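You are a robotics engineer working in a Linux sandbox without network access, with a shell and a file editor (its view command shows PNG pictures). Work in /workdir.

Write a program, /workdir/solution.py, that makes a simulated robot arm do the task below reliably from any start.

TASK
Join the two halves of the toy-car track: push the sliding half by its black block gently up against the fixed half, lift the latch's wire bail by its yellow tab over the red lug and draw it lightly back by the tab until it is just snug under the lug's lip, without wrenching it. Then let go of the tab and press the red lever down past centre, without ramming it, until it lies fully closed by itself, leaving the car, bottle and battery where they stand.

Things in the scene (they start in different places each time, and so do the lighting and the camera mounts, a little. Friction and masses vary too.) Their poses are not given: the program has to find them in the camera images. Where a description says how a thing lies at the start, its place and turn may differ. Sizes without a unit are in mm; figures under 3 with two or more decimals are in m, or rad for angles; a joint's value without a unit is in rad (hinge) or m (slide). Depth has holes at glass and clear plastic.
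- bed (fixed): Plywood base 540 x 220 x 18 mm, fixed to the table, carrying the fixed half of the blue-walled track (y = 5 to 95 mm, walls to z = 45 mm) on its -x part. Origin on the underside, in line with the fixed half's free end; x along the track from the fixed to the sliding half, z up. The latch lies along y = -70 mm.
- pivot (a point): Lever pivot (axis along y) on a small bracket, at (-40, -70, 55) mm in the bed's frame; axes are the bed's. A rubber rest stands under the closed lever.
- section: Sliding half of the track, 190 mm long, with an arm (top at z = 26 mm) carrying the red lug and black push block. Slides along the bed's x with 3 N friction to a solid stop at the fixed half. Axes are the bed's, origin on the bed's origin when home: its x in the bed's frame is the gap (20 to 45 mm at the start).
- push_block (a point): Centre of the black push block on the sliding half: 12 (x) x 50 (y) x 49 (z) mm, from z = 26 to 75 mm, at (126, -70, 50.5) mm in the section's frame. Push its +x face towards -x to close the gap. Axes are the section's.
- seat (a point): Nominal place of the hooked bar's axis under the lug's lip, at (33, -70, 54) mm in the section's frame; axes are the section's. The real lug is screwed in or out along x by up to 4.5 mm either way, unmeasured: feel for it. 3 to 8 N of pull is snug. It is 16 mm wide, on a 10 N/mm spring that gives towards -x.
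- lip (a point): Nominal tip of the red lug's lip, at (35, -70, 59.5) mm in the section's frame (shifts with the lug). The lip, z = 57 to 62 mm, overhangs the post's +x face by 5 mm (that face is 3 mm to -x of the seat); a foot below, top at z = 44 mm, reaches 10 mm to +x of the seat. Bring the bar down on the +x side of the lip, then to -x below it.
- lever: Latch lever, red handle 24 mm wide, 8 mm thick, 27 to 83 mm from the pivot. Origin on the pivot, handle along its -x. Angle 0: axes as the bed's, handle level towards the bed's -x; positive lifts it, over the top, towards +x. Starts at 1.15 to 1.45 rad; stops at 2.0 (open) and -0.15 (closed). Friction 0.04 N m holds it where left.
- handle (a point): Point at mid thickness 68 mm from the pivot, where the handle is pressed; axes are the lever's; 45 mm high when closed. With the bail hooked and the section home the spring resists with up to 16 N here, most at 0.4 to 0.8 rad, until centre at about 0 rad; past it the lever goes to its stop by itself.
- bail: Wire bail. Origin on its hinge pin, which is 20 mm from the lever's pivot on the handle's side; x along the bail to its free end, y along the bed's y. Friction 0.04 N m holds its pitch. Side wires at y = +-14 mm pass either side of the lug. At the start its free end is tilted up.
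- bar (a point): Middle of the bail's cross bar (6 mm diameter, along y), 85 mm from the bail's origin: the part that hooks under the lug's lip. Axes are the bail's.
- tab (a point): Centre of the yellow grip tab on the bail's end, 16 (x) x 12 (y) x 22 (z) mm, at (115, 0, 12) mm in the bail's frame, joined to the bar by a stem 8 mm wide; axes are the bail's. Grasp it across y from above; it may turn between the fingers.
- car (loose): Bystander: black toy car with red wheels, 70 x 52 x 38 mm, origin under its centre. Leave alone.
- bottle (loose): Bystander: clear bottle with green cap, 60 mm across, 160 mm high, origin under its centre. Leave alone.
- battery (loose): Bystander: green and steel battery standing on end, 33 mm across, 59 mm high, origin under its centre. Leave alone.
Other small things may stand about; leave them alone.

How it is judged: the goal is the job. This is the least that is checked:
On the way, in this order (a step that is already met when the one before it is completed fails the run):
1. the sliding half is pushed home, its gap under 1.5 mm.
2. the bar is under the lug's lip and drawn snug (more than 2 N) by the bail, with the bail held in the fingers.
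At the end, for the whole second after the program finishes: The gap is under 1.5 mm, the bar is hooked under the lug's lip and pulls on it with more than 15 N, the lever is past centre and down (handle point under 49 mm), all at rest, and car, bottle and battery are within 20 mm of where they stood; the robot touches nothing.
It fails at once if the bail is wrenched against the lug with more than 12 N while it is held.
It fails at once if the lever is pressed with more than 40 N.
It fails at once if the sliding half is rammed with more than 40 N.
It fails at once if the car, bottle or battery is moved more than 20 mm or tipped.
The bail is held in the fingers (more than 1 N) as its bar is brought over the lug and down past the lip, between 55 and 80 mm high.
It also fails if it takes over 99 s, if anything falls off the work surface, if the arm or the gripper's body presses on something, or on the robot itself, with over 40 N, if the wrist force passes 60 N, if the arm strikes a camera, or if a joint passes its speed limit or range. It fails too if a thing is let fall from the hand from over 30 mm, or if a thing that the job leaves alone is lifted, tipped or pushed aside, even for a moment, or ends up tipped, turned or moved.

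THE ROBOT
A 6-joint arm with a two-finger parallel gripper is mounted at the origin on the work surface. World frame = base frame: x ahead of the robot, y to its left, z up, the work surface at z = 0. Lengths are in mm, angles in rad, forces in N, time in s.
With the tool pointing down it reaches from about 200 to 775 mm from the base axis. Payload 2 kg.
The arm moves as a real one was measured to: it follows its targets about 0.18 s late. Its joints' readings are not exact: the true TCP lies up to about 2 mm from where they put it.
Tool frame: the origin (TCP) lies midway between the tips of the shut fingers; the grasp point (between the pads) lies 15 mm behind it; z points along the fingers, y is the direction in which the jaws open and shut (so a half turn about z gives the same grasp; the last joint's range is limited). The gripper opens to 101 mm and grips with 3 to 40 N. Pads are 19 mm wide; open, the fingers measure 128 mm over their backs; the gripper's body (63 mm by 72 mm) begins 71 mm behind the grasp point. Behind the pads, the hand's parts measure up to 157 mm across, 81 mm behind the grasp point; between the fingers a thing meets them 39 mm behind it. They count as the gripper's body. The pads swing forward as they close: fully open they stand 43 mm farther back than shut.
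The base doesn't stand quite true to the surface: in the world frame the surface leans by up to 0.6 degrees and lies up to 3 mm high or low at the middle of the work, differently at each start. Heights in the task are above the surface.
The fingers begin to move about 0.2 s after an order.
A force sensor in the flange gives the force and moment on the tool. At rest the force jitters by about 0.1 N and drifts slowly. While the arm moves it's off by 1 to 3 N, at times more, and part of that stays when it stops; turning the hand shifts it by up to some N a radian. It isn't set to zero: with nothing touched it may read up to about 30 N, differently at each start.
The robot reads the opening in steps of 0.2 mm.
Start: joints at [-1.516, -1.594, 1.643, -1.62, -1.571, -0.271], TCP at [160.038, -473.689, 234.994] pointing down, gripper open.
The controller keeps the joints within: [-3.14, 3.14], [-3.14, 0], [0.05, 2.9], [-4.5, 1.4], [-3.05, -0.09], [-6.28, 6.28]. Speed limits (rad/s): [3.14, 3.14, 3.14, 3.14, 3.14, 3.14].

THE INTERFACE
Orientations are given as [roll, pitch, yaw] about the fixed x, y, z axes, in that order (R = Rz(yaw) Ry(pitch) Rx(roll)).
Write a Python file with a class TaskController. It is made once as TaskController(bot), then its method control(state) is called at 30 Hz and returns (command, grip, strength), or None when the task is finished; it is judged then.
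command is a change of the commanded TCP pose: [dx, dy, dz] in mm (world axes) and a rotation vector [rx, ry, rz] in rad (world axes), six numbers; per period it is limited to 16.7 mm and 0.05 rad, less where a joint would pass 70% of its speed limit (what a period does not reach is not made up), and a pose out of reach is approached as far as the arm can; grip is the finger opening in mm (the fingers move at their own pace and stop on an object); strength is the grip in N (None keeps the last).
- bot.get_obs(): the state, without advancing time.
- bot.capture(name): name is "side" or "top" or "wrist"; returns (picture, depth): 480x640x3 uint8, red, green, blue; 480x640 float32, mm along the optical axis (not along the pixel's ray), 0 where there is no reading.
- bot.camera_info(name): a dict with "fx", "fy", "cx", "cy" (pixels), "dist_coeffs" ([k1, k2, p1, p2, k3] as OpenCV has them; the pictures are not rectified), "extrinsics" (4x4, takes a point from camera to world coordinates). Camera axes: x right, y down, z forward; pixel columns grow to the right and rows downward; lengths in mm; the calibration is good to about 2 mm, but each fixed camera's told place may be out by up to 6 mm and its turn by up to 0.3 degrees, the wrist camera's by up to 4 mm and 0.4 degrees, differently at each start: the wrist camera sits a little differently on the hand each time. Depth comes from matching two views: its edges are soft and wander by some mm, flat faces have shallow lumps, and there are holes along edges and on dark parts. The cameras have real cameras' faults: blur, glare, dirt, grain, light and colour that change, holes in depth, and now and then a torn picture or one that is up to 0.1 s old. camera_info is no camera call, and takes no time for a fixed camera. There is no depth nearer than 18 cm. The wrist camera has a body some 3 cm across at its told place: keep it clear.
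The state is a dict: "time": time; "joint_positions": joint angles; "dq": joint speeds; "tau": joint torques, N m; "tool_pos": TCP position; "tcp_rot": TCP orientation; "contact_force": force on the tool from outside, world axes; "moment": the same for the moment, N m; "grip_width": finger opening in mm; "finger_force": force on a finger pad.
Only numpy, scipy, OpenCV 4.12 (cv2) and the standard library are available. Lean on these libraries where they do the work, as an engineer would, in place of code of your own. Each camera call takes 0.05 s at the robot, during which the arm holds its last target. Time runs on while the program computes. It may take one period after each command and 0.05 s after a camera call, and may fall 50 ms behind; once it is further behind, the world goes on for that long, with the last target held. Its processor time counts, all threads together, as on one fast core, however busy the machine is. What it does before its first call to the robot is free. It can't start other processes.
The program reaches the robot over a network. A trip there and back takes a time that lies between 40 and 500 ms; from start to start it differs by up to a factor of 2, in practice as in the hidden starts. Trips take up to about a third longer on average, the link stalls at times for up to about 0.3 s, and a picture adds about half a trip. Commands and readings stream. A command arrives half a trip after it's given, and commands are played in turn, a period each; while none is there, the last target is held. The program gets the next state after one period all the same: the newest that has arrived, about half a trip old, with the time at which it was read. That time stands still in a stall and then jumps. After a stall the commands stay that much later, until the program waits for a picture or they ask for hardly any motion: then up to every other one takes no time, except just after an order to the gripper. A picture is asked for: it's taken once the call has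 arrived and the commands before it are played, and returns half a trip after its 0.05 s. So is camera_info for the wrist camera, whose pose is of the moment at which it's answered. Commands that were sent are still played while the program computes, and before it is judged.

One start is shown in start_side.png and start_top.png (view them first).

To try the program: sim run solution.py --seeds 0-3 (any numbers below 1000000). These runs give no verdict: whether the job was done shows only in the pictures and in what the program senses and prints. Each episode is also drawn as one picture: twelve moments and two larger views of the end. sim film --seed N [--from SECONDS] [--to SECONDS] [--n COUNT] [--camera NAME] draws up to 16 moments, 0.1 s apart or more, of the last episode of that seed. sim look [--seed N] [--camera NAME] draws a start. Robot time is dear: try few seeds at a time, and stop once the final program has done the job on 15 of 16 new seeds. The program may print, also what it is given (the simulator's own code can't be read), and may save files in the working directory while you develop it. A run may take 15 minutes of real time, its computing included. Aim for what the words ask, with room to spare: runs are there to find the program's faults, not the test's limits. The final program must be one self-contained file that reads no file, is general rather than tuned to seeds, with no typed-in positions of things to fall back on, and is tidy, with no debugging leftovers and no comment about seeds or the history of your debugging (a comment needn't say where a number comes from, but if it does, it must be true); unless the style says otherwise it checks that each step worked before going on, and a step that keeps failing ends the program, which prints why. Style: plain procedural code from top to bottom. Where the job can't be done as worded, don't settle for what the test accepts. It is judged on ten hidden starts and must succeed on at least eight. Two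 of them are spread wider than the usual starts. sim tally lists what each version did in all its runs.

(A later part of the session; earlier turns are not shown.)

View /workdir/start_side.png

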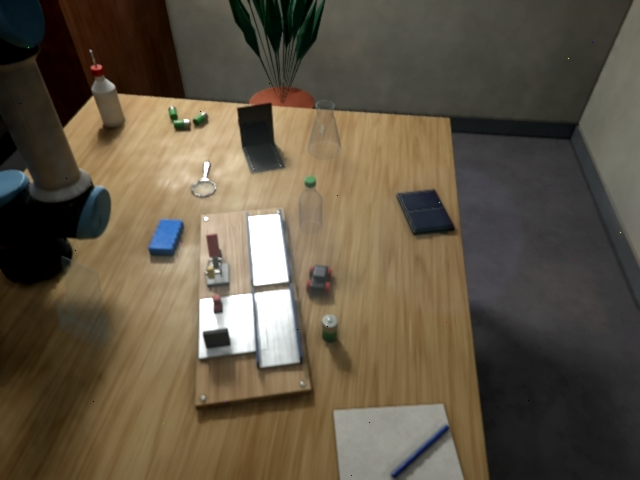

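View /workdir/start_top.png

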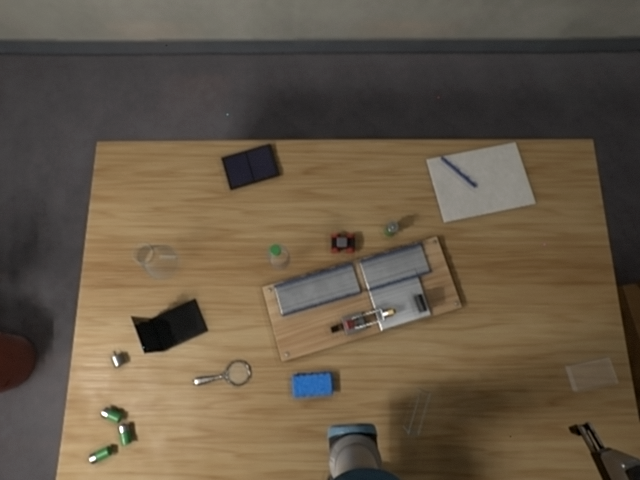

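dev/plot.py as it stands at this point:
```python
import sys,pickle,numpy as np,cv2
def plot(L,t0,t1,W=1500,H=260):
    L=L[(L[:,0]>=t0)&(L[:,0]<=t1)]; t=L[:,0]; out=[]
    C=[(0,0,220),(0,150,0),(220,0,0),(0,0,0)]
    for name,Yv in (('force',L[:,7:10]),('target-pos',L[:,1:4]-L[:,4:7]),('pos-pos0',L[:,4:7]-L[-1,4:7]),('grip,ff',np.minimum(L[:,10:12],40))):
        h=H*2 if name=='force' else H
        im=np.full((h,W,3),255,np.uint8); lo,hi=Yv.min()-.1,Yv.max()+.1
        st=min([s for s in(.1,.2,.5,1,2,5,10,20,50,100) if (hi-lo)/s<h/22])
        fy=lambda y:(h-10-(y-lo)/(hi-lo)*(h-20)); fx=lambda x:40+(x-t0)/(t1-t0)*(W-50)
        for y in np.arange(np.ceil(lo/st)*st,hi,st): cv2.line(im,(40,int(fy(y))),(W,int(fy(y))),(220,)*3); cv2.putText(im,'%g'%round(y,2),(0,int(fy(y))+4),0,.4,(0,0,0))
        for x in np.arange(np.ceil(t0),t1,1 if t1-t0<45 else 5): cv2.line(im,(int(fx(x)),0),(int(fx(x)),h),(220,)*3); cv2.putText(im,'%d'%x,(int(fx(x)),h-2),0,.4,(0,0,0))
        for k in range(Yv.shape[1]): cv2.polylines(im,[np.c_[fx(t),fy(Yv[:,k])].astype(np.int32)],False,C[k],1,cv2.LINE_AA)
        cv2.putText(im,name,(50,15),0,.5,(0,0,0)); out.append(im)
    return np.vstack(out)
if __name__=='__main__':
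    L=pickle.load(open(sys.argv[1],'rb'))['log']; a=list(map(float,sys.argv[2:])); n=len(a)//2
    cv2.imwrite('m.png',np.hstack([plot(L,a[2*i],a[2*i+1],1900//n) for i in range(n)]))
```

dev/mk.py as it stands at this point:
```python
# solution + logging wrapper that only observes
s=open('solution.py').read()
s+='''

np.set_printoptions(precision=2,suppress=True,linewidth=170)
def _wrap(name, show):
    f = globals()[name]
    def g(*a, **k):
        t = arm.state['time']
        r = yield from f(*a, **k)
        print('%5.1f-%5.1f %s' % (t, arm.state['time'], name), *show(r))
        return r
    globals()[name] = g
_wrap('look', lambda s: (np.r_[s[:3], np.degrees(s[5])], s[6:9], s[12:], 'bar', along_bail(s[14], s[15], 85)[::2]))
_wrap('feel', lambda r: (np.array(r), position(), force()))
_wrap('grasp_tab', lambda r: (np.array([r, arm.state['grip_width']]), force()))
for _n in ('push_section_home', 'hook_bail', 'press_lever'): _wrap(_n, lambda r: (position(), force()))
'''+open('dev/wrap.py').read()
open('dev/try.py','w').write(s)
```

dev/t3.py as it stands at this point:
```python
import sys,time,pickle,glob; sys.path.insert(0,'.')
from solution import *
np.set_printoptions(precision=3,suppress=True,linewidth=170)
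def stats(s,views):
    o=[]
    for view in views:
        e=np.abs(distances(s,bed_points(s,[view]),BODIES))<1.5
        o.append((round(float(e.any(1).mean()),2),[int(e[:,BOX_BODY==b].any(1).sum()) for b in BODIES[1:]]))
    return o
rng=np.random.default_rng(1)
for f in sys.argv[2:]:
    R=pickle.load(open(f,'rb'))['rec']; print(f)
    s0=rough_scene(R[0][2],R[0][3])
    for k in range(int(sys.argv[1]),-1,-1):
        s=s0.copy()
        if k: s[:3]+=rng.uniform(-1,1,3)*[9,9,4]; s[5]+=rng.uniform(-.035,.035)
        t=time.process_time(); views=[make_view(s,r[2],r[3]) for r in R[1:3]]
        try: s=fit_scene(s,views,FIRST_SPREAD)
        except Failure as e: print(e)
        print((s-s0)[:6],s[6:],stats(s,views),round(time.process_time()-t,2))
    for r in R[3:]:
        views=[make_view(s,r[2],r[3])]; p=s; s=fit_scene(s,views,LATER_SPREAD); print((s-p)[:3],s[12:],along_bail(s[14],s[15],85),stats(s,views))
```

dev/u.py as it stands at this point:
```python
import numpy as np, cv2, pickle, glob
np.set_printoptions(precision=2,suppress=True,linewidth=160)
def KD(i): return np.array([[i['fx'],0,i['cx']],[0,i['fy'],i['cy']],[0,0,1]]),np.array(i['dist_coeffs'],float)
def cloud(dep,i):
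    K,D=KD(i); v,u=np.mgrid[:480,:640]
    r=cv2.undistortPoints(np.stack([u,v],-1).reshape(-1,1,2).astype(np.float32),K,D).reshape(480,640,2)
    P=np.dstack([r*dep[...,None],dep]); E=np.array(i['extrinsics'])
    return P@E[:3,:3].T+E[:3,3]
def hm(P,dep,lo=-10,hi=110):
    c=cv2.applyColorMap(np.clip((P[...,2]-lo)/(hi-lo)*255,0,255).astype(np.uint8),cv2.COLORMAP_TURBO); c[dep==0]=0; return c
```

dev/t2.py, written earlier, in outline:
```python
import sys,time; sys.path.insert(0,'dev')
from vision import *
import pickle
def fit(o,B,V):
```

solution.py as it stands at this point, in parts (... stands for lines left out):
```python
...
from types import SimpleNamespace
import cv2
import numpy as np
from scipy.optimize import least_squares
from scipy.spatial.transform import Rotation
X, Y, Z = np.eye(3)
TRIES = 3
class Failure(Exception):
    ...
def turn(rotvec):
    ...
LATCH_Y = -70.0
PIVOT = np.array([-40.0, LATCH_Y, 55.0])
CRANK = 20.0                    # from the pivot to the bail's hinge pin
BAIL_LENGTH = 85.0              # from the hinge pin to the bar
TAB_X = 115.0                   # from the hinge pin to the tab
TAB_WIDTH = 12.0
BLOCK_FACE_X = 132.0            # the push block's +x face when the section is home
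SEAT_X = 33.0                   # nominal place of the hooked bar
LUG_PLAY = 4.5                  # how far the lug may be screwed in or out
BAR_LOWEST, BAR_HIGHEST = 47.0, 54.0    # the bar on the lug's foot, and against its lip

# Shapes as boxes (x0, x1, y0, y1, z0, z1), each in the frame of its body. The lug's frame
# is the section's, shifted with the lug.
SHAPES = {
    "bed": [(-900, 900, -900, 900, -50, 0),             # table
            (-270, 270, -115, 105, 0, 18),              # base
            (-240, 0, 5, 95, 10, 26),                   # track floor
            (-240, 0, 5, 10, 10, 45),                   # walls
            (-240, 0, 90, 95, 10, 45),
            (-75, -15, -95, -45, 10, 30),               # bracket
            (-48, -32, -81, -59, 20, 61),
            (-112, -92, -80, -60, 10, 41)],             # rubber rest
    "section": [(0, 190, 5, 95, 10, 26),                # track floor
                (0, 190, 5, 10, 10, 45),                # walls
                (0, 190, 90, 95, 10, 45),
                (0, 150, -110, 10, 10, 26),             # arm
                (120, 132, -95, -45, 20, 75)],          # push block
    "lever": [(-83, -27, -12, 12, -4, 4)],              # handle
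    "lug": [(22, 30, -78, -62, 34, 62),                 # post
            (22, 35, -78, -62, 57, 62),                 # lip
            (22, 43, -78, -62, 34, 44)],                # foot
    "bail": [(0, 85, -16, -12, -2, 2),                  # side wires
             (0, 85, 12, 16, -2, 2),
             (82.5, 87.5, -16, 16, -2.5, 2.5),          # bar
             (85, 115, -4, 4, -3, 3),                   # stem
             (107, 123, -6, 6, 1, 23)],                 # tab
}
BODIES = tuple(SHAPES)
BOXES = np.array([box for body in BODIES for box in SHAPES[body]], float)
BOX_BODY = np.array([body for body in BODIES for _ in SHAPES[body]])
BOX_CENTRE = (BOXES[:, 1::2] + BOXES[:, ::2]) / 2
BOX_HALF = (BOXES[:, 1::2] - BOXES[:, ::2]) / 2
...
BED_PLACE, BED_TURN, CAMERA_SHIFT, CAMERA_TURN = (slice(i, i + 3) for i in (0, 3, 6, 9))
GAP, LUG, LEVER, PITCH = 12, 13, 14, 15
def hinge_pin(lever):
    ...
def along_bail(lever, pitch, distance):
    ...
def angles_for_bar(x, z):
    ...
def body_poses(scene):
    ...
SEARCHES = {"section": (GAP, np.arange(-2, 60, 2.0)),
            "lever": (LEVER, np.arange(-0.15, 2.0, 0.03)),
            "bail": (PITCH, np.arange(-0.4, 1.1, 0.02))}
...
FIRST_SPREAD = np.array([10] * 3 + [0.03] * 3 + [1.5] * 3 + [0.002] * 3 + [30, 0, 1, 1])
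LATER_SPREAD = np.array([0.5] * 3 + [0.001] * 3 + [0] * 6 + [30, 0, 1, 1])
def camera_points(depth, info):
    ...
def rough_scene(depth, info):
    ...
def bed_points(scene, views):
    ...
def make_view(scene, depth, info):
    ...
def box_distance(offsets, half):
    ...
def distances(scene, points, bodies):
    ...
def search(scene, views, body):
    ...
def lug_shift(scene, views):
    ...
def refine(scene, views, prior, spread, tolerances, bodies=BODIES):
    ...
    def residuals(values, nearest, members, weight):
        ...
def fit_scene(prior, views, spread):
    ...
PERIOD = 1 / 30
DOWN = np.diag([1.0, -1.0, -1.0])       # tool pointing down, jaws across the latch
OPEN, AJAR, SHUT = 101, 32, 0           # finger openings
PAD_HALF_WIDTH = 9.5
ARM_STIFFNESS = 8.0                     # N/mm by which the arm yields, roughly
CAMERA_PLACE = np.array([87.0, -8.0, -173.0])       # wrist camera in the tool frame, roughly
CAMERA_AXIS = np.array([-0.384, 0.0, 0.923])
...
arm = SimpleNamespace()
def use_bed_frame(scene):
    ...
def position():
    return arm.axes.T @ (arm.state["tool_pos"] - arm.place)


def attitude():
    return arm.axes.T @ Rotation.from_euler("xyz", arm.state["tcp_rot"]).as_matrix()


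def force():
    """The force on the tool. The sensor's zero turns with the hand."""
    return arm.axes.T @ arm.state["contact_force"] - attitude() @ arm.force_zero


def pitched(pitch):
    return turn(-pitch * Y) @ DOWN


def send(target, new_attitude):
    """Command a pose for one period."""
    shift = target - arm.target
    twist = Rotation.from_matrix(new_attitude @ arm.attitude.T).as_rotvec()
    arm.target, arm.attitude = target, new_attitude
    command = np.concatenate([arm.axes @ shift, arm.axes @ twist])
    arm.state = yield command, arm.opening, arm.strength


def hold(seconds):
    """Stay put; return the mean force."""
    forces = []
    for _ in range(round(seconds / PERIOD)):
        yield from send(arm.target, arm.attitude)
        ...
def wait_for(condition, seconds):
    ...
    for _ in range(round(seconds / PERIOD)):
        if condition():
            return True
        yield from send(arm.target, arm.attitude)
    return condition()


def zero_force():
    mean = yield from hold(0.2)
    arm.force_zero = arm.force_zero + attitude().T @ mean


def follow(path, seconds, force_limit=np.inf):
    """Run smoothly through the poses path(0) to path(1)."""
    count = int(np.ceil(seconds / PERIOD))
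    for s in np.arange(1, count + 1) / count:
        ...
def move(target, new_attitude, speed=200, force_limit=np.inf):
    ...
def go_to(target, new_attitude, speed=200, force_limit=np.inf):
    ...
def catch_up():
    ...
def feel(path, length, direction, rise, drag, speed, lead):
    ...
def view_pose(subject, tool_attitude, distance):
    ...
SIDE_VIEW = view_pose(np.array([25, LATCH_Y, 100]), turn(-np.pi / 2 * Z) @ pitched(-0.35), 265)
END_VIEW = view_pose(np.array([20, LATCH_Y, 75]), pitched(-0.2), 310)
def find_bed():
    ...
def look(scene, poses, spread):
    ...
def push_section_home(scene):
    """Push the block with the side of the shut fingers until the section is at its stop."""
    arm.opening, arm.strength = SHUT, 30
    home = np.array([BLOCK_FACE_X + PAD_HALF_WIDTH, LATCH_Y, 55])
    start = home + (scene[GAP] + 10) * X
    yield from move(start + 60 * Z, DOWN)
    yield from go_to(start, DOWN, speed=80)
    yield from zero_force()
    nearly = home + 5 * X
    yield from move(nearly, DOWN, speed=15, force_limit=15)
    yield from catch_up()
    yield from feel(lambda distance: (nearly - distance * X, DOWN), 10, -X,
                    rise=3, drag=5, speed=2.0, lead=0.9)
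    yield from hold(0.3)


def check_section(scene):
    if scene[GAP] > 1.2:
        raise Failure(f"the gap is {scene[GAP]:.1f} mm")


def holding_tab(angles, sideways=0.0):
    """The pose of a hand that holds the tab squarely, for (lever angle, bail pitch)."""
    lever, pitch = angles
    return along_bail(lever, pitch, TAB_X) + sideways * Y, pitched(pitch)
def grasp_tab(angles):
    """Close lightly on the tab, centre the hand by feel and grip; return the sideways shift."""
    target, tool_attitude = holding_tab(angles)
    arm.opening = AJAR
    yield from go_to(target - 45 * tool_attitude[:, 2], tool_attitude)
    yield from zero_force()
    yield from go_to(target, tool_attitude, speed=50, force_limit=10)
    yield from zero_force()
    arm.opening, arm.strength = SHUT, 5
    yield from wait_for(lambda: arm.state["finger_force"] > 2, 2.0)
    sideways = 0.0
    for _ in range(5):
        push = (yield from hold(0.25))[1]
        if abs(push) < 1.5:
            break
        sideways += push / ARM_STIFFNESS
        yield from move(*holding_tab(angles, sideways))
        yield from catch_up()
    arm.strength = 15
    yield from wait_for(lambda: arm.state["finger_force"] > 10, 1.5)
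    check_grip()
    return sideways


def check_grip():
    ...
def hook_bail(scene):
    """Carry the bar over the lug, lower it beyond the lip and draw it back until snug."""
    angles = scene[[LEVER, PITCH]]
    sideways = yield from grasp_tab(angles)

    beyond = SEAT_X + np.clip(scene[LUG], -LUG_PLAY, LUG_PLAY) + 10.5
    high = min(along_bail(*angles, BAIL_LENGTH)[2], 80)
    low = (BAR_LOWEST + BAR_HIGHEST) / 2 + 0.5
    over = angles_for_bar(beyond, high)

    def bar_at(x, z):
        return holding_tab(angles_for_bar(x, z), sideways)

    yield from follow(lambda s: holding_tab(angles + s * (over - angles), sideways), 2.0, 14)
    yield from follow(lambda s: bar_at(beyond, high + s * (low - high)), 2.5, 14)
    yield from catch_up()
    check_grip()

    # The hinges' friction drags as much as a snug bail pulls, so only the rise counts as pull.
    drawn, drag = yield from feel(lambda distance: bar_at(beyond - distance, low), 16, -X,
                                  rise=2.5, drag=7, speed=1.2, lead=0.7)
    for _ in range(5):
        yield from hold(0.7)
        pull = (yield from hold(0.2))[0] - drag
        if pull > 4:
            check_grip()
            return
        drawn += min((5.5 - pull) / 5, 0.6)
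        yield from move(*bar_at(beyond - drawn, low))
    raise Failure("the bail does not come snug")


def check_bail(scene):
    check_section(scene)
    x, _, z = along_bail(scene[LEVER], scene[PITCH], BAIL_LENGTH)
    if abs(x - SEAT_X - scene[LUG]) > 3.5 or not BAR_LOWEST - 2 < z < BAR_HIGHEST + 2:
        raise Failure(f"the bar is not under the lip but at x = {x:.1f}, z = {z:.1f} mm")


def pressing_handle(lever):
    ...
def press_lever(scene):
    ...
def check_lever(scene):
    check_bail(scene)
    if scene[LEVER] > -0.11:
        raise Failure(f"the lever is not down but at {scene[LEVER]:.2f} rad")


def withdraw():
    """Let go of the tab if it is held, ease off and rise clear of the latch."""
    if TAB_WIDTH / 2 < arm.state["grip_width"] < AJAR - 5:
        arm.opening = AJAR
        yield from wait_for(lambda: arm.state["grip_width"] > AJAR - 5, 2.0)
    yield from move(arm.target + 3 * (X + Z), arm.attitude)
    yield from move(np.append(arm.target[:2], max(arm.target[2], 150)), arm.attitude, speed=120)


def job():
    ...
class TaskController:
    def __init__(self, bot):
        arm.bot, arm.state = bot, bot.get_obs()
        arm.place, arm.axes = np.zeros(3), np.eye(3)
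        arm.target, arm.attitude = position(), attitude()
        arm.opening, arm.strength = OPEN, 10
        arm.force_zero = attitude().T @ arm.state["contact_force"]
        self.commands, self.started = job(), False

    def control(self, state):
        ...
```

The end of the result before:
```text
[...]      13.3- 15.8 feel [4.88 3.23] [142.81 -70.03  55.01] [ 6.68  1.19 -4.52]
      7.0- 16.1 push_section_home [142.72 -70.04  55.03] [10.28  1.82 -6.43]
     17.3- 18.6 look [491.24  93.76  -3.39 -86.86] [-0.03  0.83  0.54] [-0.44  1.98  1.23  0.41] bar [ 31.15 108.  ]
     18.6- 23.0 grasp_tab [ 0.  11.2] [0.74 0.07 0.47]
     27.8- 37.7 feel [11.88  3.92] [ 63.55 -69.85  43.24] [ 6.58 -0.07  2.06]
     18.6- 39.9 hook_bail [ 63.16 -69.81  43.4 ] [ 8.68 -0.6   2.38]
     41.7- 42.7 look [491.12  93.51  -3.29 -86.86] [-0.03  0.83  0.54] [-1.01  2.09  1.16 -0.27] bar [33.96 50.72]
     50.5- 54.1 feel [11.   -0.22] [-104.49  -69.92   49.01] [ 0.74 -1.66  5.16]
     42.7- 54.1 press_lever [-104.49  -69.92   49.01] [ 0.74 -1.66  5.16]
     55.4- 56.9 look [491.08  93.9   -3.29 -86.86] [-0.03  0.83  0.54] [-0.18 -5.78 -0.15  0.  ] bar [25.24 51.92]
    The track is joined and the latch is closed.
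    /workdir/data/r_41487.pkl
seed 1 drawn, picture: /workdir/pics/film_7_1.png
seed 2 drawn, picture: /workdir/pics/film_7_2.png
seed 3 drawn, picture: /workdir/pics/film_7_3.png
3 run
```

```bash
cd /workdir; python3 dev/plot.py data/r_41310.pkl 23 37 43 62; cp m.png m2.png;  python3 dev/plot.py data/r_41202.pkl 23 33 38.5 57
```

View /workdir/m2.png

View /workdir/m.png

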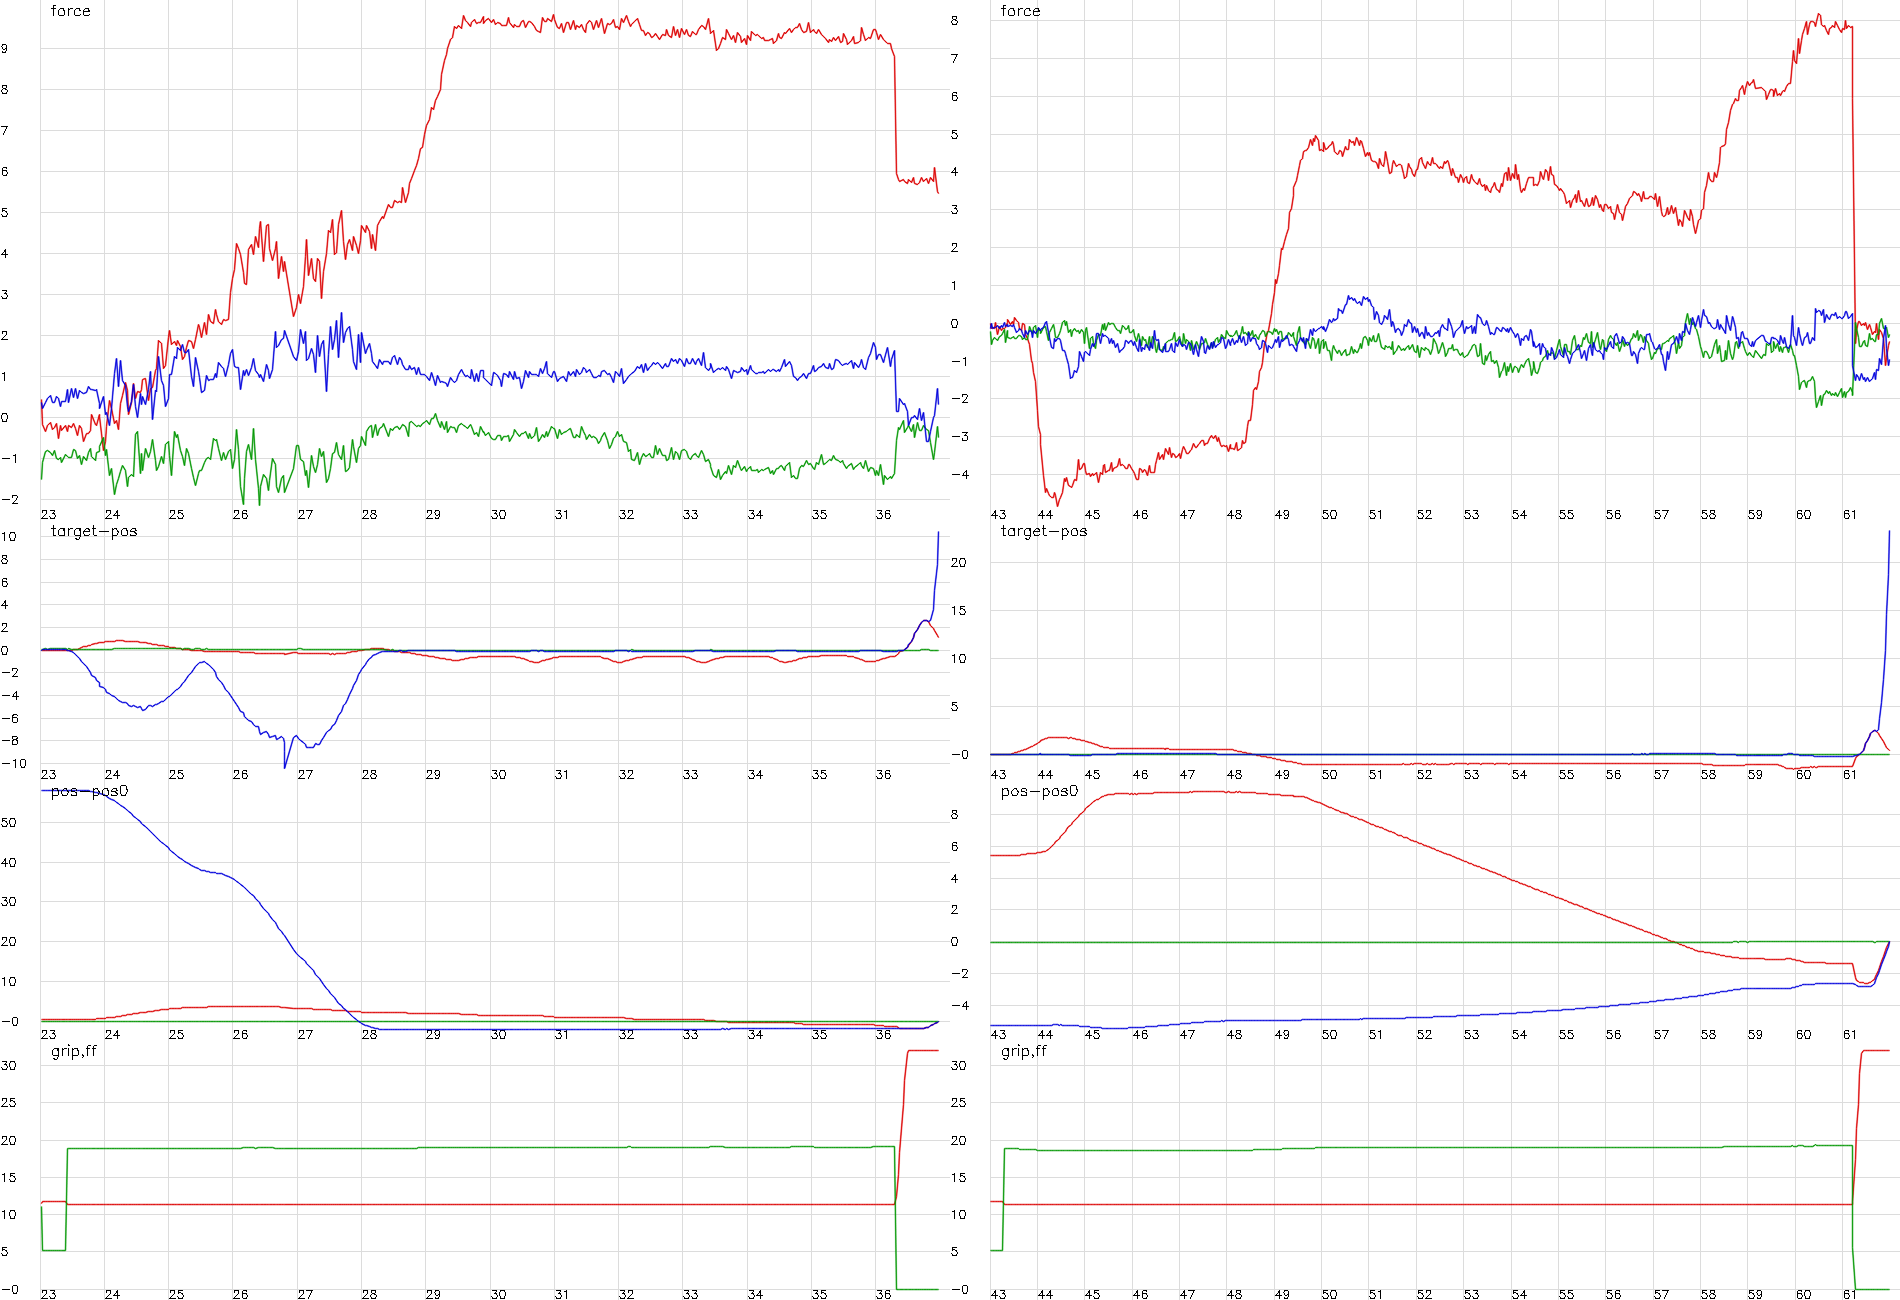

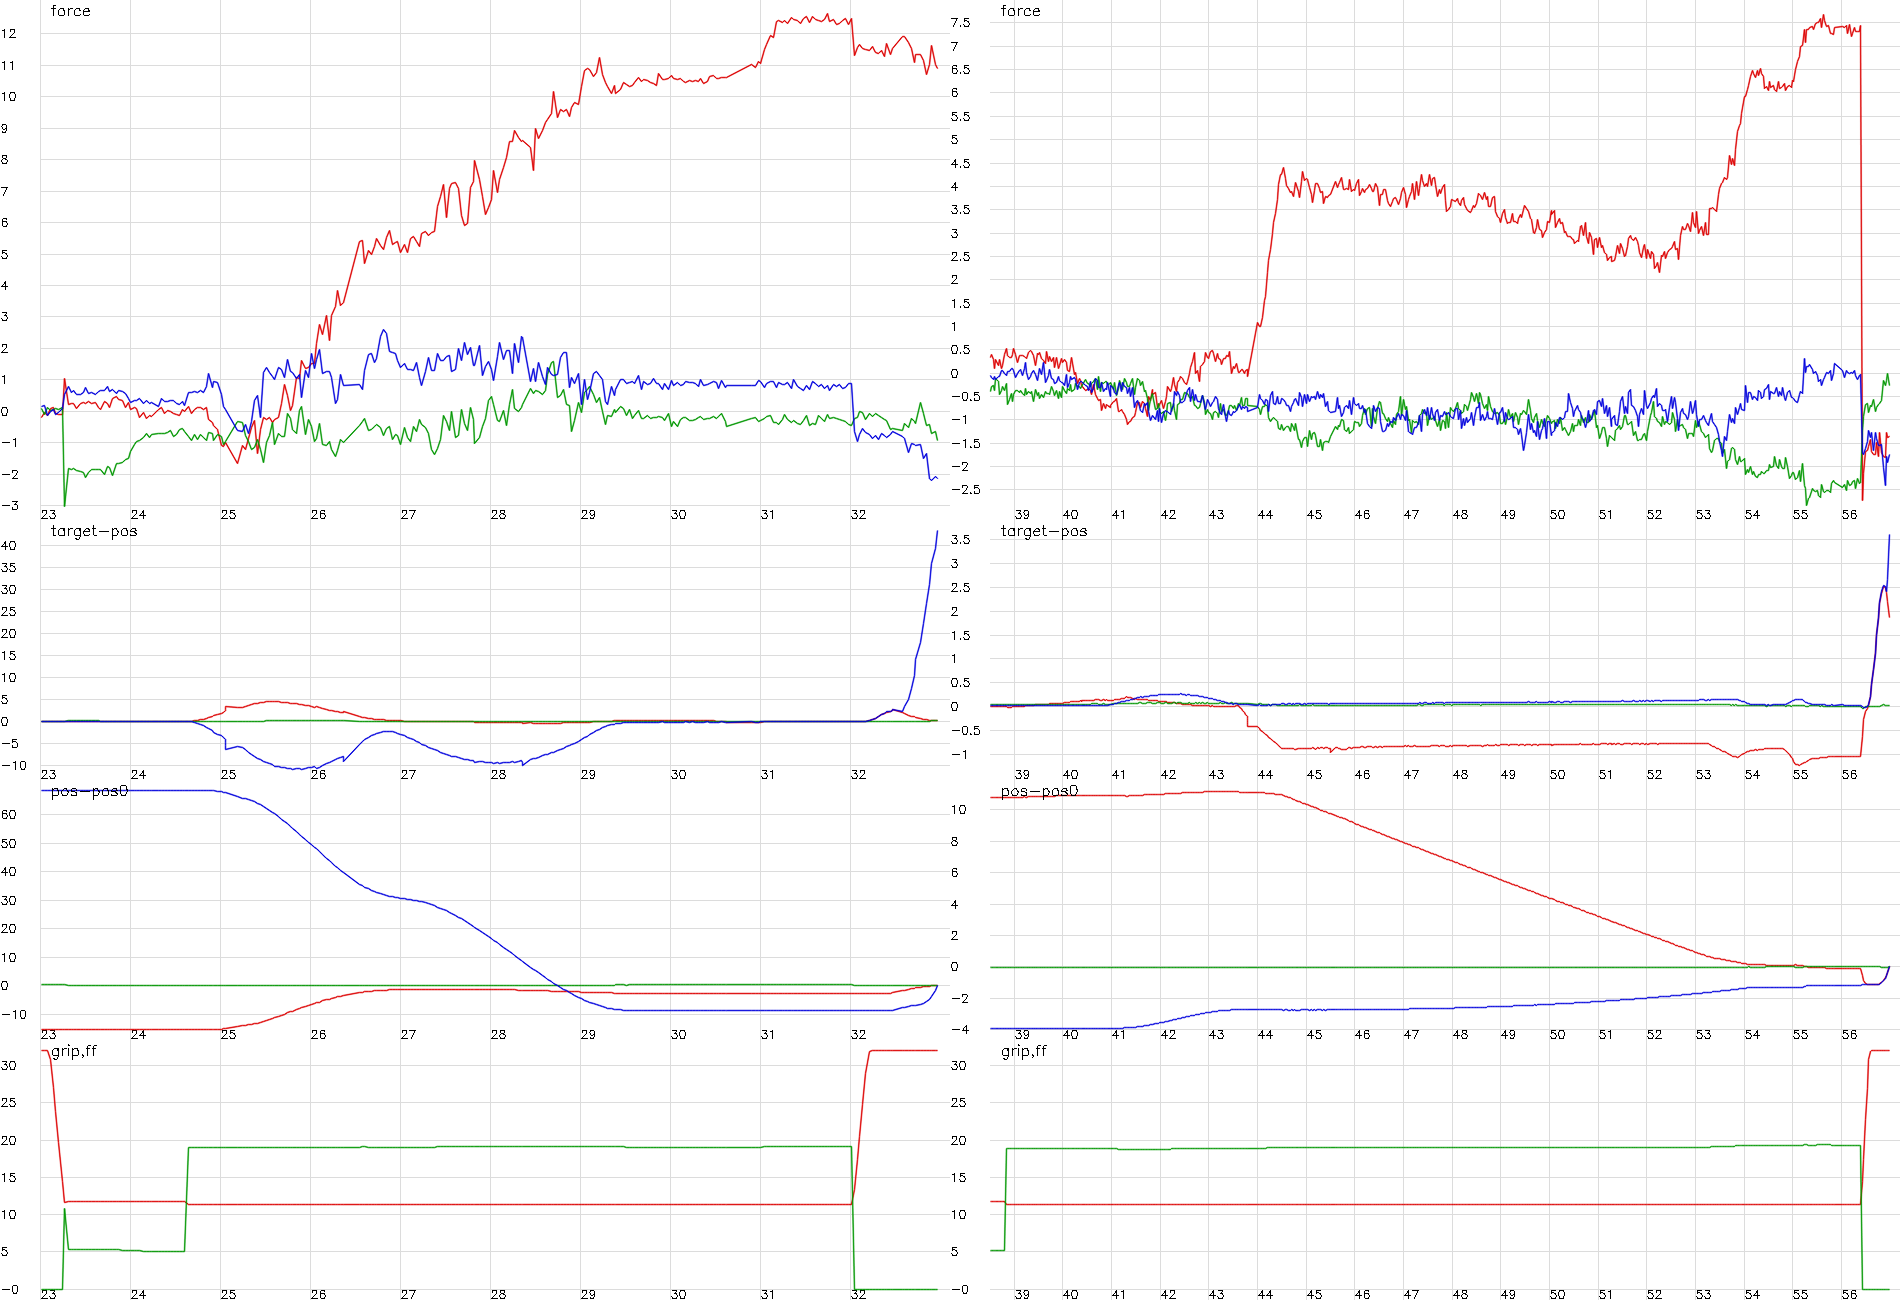

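```bash
cd /workdir; python3 - <<'E'
s=open('solution.py').read()
def rep(a,b):
    global s
    assert s.count(a)==1,a
    s=s.replace(a,b)
rep('''def force():
    """The force on the tool. The sensor's zero turns with the hand."""
    return arm.axes.T @ arm.state["contact_force"] - attitude() @ arm.force_zero


def pitched(pitch):
    return turn(-pitch * Y) @ DOWN
''','''def pitched(pitch):
    return turn(-pitch * Y) @ DOWN


def hand_pitch():
    return np.arcsin(attitude()[2, 0])


def force():
    """The force on the tool, less the sensor's zero, which shifts with the hand's pitch."""
    zero = arm.zero + arm.zero_slope * (hand_pitch() - arm.zero_pitch)
    return arm.axes.T @ arm.state["contact_force"] - zero
''')
rep('''def zero_force():
    mean = yield from hold(0.2)
    arm.force_zero = arm.force_zero + attitude().T @ mean
''','''def zero_force(learn_slope=False):
    """Zero the sensor in free space; a change of pitch since the last time gives the slope."""
    error = yield from hold(0.2)
    turned = hand_pitch() - arm.zero_pitch
    arm.zero = arm.zero + arm.zero_slope * turned + error
    arm.zero_pitch += turned
    if learn_slope and abs(turned) > 0.2:
        arm.zero_slope = arm.zero_slope + error / turned
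''')
rep('''    arm.opening = AJAR
    yield from go_to(target - 45 * tool_attitude[:, 2], tool_attitude)
    yield from zero_force()
''','''    arm.opening = AJAR
    yield from zero_force()
    yield from go_to(target - 45 * tool_attitude[:, 2], tool_attitude)
    yield from zero_force(learn_slope=True)
''')
rep('''        arm.force_zero = attitude().T @ arm.state["contact_force"]
''','''        arm.zero, arm.zero_slope, arm.zero_pitch = np.zeros(3), np.zeros(3), 0.0
''')
rep("scene[GAP] > 1.2","scene[GAP] > 1.5")
rep("BAR_LOWEST, BAR_HIGHEST = 47.0, 54.0    # the bar on the lug's foot, and against its lip",
    "BAR_Z = 51.5                    # the bar's height between the lug's foot and its lip")
rep('''    low = (BAR_LOWEST + BAR_HIGHEST) / 2 + 0.5
''','')
rep("bar_at(beyond, high + s * (low - high))","bar_at(beyond, high + s * (BAR_Z - high))")
rep('''bar_at(beyond - distance, low), 16, -X,
                                  rise=2.5, drag=7, speed=1.2, lead=0.7)''','''bar_at(beyond - distance, BAR_Z), 17, -X,
                                  rise=3, drag=7.5, speed=1.2, lead=0.7)''')
rep("yield from hold(0.7)\n","yield from hold(1.0)\n")
rep("bar_at(beyond - drawn, low)","bar_at(beyond - drawn, BAR_Z)")
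rep('''    if abs(x - SEAT_X - scene[LUG]) > 3.5 or not BAR_LOWEST - 2 < z < BAR_HIGHEST + 2:''',
'''    if not -6 < x - SEAT_X - scene[LUG] < 3.5 or abs(z - BAR_Z) > 5:''')
rep('''    check_bail(scene)
    if scene[LEVER]''','''    check_section(scene)
    if abs(along_bail(scene[LEVER], scene[PITCH], BAIL_LENGTH)[2] - BAR_Z) > 6:
        raise Failure("the bar has slipped off the lug")
    if scene[LEVER]''')
rep("nearly = home + 5 * X","nearly = home + 5.5 * X")
rep("DOWN), 10, -X,","DOWN), 11, -X,")
open('solution.py','w').write(s)
E
python3 dev/mk.py; sim run dev/try.py --seeds 2,4,5,6 || sim run dev/try.py --seeds 4-7
```

```text
seed 2: ran (59.28 s, 2.01 s of it while the program computed)
  peaks (forces smoothed over 0.04 s; joint_speed as a share of its limit): {'wrist_N': 10.02, 'joint_speed': 0.54}
  printed:
      0.0-  7.3 look [ 617.    -34.17   -2.95 -104.89] [-0.17 -2.43 -1.91] [37.78 -1.3   1.21  0.41] bar [ 30.86 107.45]
     13.7- 16.5 feel [5.68 2.67] [142.59 -70.03  55.02] [ 6.11 -0.19 -0.6 ]
      7.3- 16.8 push_section_home [142.52 -70.03  55.03] [ 8.47 -0.14 -1.23]
     18.0- 19.3 look [ 616.68  -34.21   -2.75 -104.89] [-0.17 -2.43 -1.91] [-0.32 -1.3   1.2   0.41] bar [ 30.61 107.64]
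     19.3- 24.8 grasp_tab [-0.24 11.36] [ 0.26 -0.82  0.88]
     29.8- 40.2 feel [12.48  3.55] [ 60.1  -70.12  44.89] [ 6.86 -0.52  1.33]
     19.3- 41.4 hook_bail [ 59.84 -70.1   45.08] [ 7.78 -0.94  1.18]
     43.1- 44.1 look [ 616.58  -34.07   -2.73 -104.89] [-0.17 -2.43 -1.91] [-0.21 -1.27  0.98 -0.24] bar [31.38 51.44]
     51.5- 54.5 feel [9.  0.2] [-104.5   -69.92   50.97] [ 0.87 -1.5   4.18]
     44.1- 54.5 press_lever [-104.5   -69.92   50.97] [ 0.87 -1.5   4.18]
     55.7- 57.4 look [ 616.68  -33.94   -2.73 -104.89] [-0.17 -2.43 -1.91] [ 0.01 -5.88 -0.15 -0.  ] bar [25.22 51.82]
    The track is joined and the latch is closed.
    /workdir/data/r_41202.pkl
seed 4: ran (47.18 s, 2.1 s of it while the program computed)
  peaks (forces smoothed over 0.04 s; joint_speed as a share of its limit): {'wrist_N': 8.52, 'joint_speed': 0.6}
  printed:
      0.0-  7.9 look [ 606.69  147.53    0.04 -105.04] [-5.46  3.61  2.44] [31.75  4.24  1.34  0.25] bar [37.75 95.52]
     20.6- 21.8 look [ 606.66  147.5     0.15 -105.04] [-5.46  3.61  2.44] [2.77 4.24 1.34 0.26] bar [37.48 96.38]
    Trouble in pushing the section home: the hand felt no stop where there should be one.
     25.4- 30.8 feel [10.81  0.38] [137.18 -70.    55.01] [ 4.01 -1.01 -0.18]
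     21.8- 31.1 push_section_home [137.11 -69.99  55.02] [ 6.68 -1.51  0.2 ]
     32.3- 33.5 look [ 606.64  147.55    0.18 -105.04] [-5.46  3.61  2.44] [2.68 4.24 1.33 0.26] bar [37.39 96.31]
    Trouble in pushing the section home: the gap is 2.7 mm.
     37.1- 42.5 feel [10.73  1.06] [137.21 -70.    55.  ] [ 4.71 -0.2   0.94]
     33.5- 42.8 push_section_home [137.14 -70.    55.01] [ 7.91 -0.65  1.7 ]
     44.0- 45.2 look [ 606.7   147.58    0.19 -105.04] [-5.46  3.61  2.44] [2.72 4.24 1.33 0.26] bar [37.47 96.27]
    Trouble in pushing the section home: the gap is 2.7 mm.
    Giving up: pushing the section home failed 3 times: the gap is 2.7 mm.
    /workdir/data/r_41119.pkl
seed 5: ran (23.77 s, 2.58 s of it while the program computed)
  peaks (forces smoothed over 0.04 s; joint_speed as a share of its limit): {'wrist_N': 0.73, 'joint_speed': 0.62}
  printed:
    Looking at the latch: the wrist camera's picture does not match the mechanism.
    Looking at the latch: the wrist camera's picture does not match the mechanism.
    Looking at the latch: the wrist camera's picture does not match the mechanism.
    Giving up: the latch cannot be made out.
    /workdir/data/r_41297.pkl
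seed 6: ran (59.01 s, 1.95 s of it while the program computed)
  peaks (forces smoothed over 0.04 s; joint_speed as a share of its limit): {'wrist_N': 11.55, 'joint_speed': 0.55}
  printed:
      0.0-  7.4 look [571.31  78.64   4.8  -94.39] [-1.52  1.01  0.77] [25.47  2.91  1.28  0.3 ] bar [35.36 99.62]
     12.9- 16.0 feel [6.2  3.78] [142.21 -69.98  55.04] [ 7.33  1.24 -2.52]
      7.4- 16.3 push_section_home [142.13 -69.98  55.06] [10.48  1.22 -3.28]
     17.6- 18.9 look [571.11  78.67   5.14 -94.39] [-1.52  1.01  0.77] [-1.02  2.91  1.28  0.31] bar [35.24 99.8 ]
     18.9- 23.6 grasp_tab [ 0.  11.2] [0.34 0.87 0.13]
     28.6- 37.6 feel [10.92  4.54] [ 65.6  -69.75  43.61] [ 7.85  1.15 -0.22]
     18.9- 38.9 hook_bail [ 65.4  -69.73  43.66] [ 8.72  1.38 -0.17]
     40.6- 41.7 look [571.04  78.75   5.19 -94.39] [-1.52  1.01  0.77] [-0.85  3.75  1.24 -0.27] bar [35.57 51.47]
     49.8- 54.2 feel [12.46  0.44] [-104.5   -69.92   47.54] [ 0.22 -1.38  4.35]
     41.7- 54.2 press_lever [-104.5   -69.92   47.54] [ 0.22 -1.38  4.35]
     55.4- 57.1 look [571.04  79.08   5.22 -94.39] [-1.52  1.01  0.77] [-0.6  -3.99 -0.16  0.02] bar [25.22 53.83]
    The track is joined and the latch is closed.
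    /workdir/data/r_44874.pkl
seed 2 drawn, picture: /workdir/pics/film_11_2.png
seed 4 drawn, picture: /workdir/pics/film_11_4.png
seed 5 drawn, picture: /workdir/pics/film_11_5.png
seed 6 drawn, picture: /workdir/pics/film_11_6.png
4 run
```

```bash
cd /workdir; OMP_NUM_THREADS=1 python3 dev/t3.py 3 data/r_41119.pkl;  cat > dev/t4.py <<'E'
import sys,pickle; sys.path[:0]=['.','dev']
import solution as S
from solution import *
from u import cloud,hm
import t2
t2.BOX_BODY,t2.BOX_CENTRE,t2.BOX_HALF=BOX_BODY,BOX_CENTRE,BOX_HALF
cols=[]
for f in sys.argv[1:]:
    R=pickle.load(open(f,'rb'))['rec']; s=s0=rough_scene(R[0][2],R[0][3]); print(s0)
    views=[make_view(s,r[2],r[3]) for r in R[1:3]]
    last=[]; ref=S.refine
    def rr(*a,**k):
        r=ref(*a,**k); last.append(r); print(r); return r
    S.refine=rr
    try: s=fit_scene(s,views,FIRST_SPREAD)
    except Failure as e: print(e); s=last[-1]
    S.refine=ref
    cols.append(np.vstack([t2.draw(s,[r[1:] for r in R[1:3]]),np.hstack([hm(cloud(r[2],r[3]),r[2],0,140) for r in R[1:3]])]))
cv2.imwrite('m.png',np.hstack(cols))
E
python3 dev/t4.py data/r_41119.pkl data/r_41297.pkl
```

View /workdir/m.png

```text
data/r_41119.pkl
[ 4.479  1.689  3.891 -0.012  0.006  0.017] [-5.294  3.684  2.577  0.003  0.002  0.004 32.305  3.275  1.345  0.255] [(0.89, [910, 249, 69, 230]), (0.89, [2024, 377, 197, 116])] 0.83
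[ 1.617  6.324  3.819 -0.011  0.004  0.017] [-1.593  0.111 -0.016  0.003  0.003  0.003 43.231 -2.453  1.341  0.245] [(0.95, [1115, 380, 185, 408]), (0.93, [1850, 547, 332, 266])] 0.83
[ 1.786  6.407  3.81  -0.01   0.004  0.017] [-1.394  0.131  0.06   0.002  0.003  0.003 43.182 -2.297  1.34   0.244] [(0.94, [1073, 390, 180, 412]), (0.92, [1918, 543, 320, 273])] 0.81
[ 4.356  1.288  3.963 -0.011  0.006  0.017] [-5.461  3.605  2.439  0.003  0.002  0.004 31.747  4.236  1.339  0.25 ] [(0.87, [819, 375, 149, 386]), (0.87, [1761, 502, 254, 122])] 0.83
[-0.031 -0.022  0.112] [2.775 4.236 1.337 0.261] [ 37.484 -70.     96.378] [(0.82, [1654, 619, 13, 199])]
[-0.022  0.041  0.027] [2.685 4.236 1.331 0.26 ] [ 37.393 -70.     96.311] [(0.81, [1631, 610, 13, 164])]
[0.06  0.034 0.014] [2.72  4.236 1.334 0.26 ] [ 37.467 -70.     96.269] [(0.81, [1623, 610, 7, 170])]
[602.336 146.239  -3.927  -0.     -0.     -1.85    0.      0.      0.      0.      0.      0.     32.      0.      1.3     0.3  ]
[606.841 147.394  -0.032  -0.011   0.007  -1.833  -6.065   3.976   2.672   0.004   0.002   0.005  32.193   0.      1.3     0.3  ]
[606.692 147.527   0.036  -0.011   0.006  -1.833  -5.461   3.605   2.439   0.003   0.002   0.004  31.747   0.      1.339   0.25 ]
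[530.489 184.511   5.949  -0.     -0.     -1.71    0.      0.      0.      0.      0.      0.     32.      0.      1.3     0.3  ]
[527.823 187.648   3.813  -0.024  -0.026  -1.703   0.787   0.663   0.55    0.002   0.001   0.001  35.079   0.      1.3     0.3  ]
[528.458 185.087   3.13   -0.033  -0.021  -1.706  -0.425   1.805   1.311   0.001   0.001   0.001  33.748   0.      1.209   0.334]
the wrist camera's picture does not match the mechanism
```

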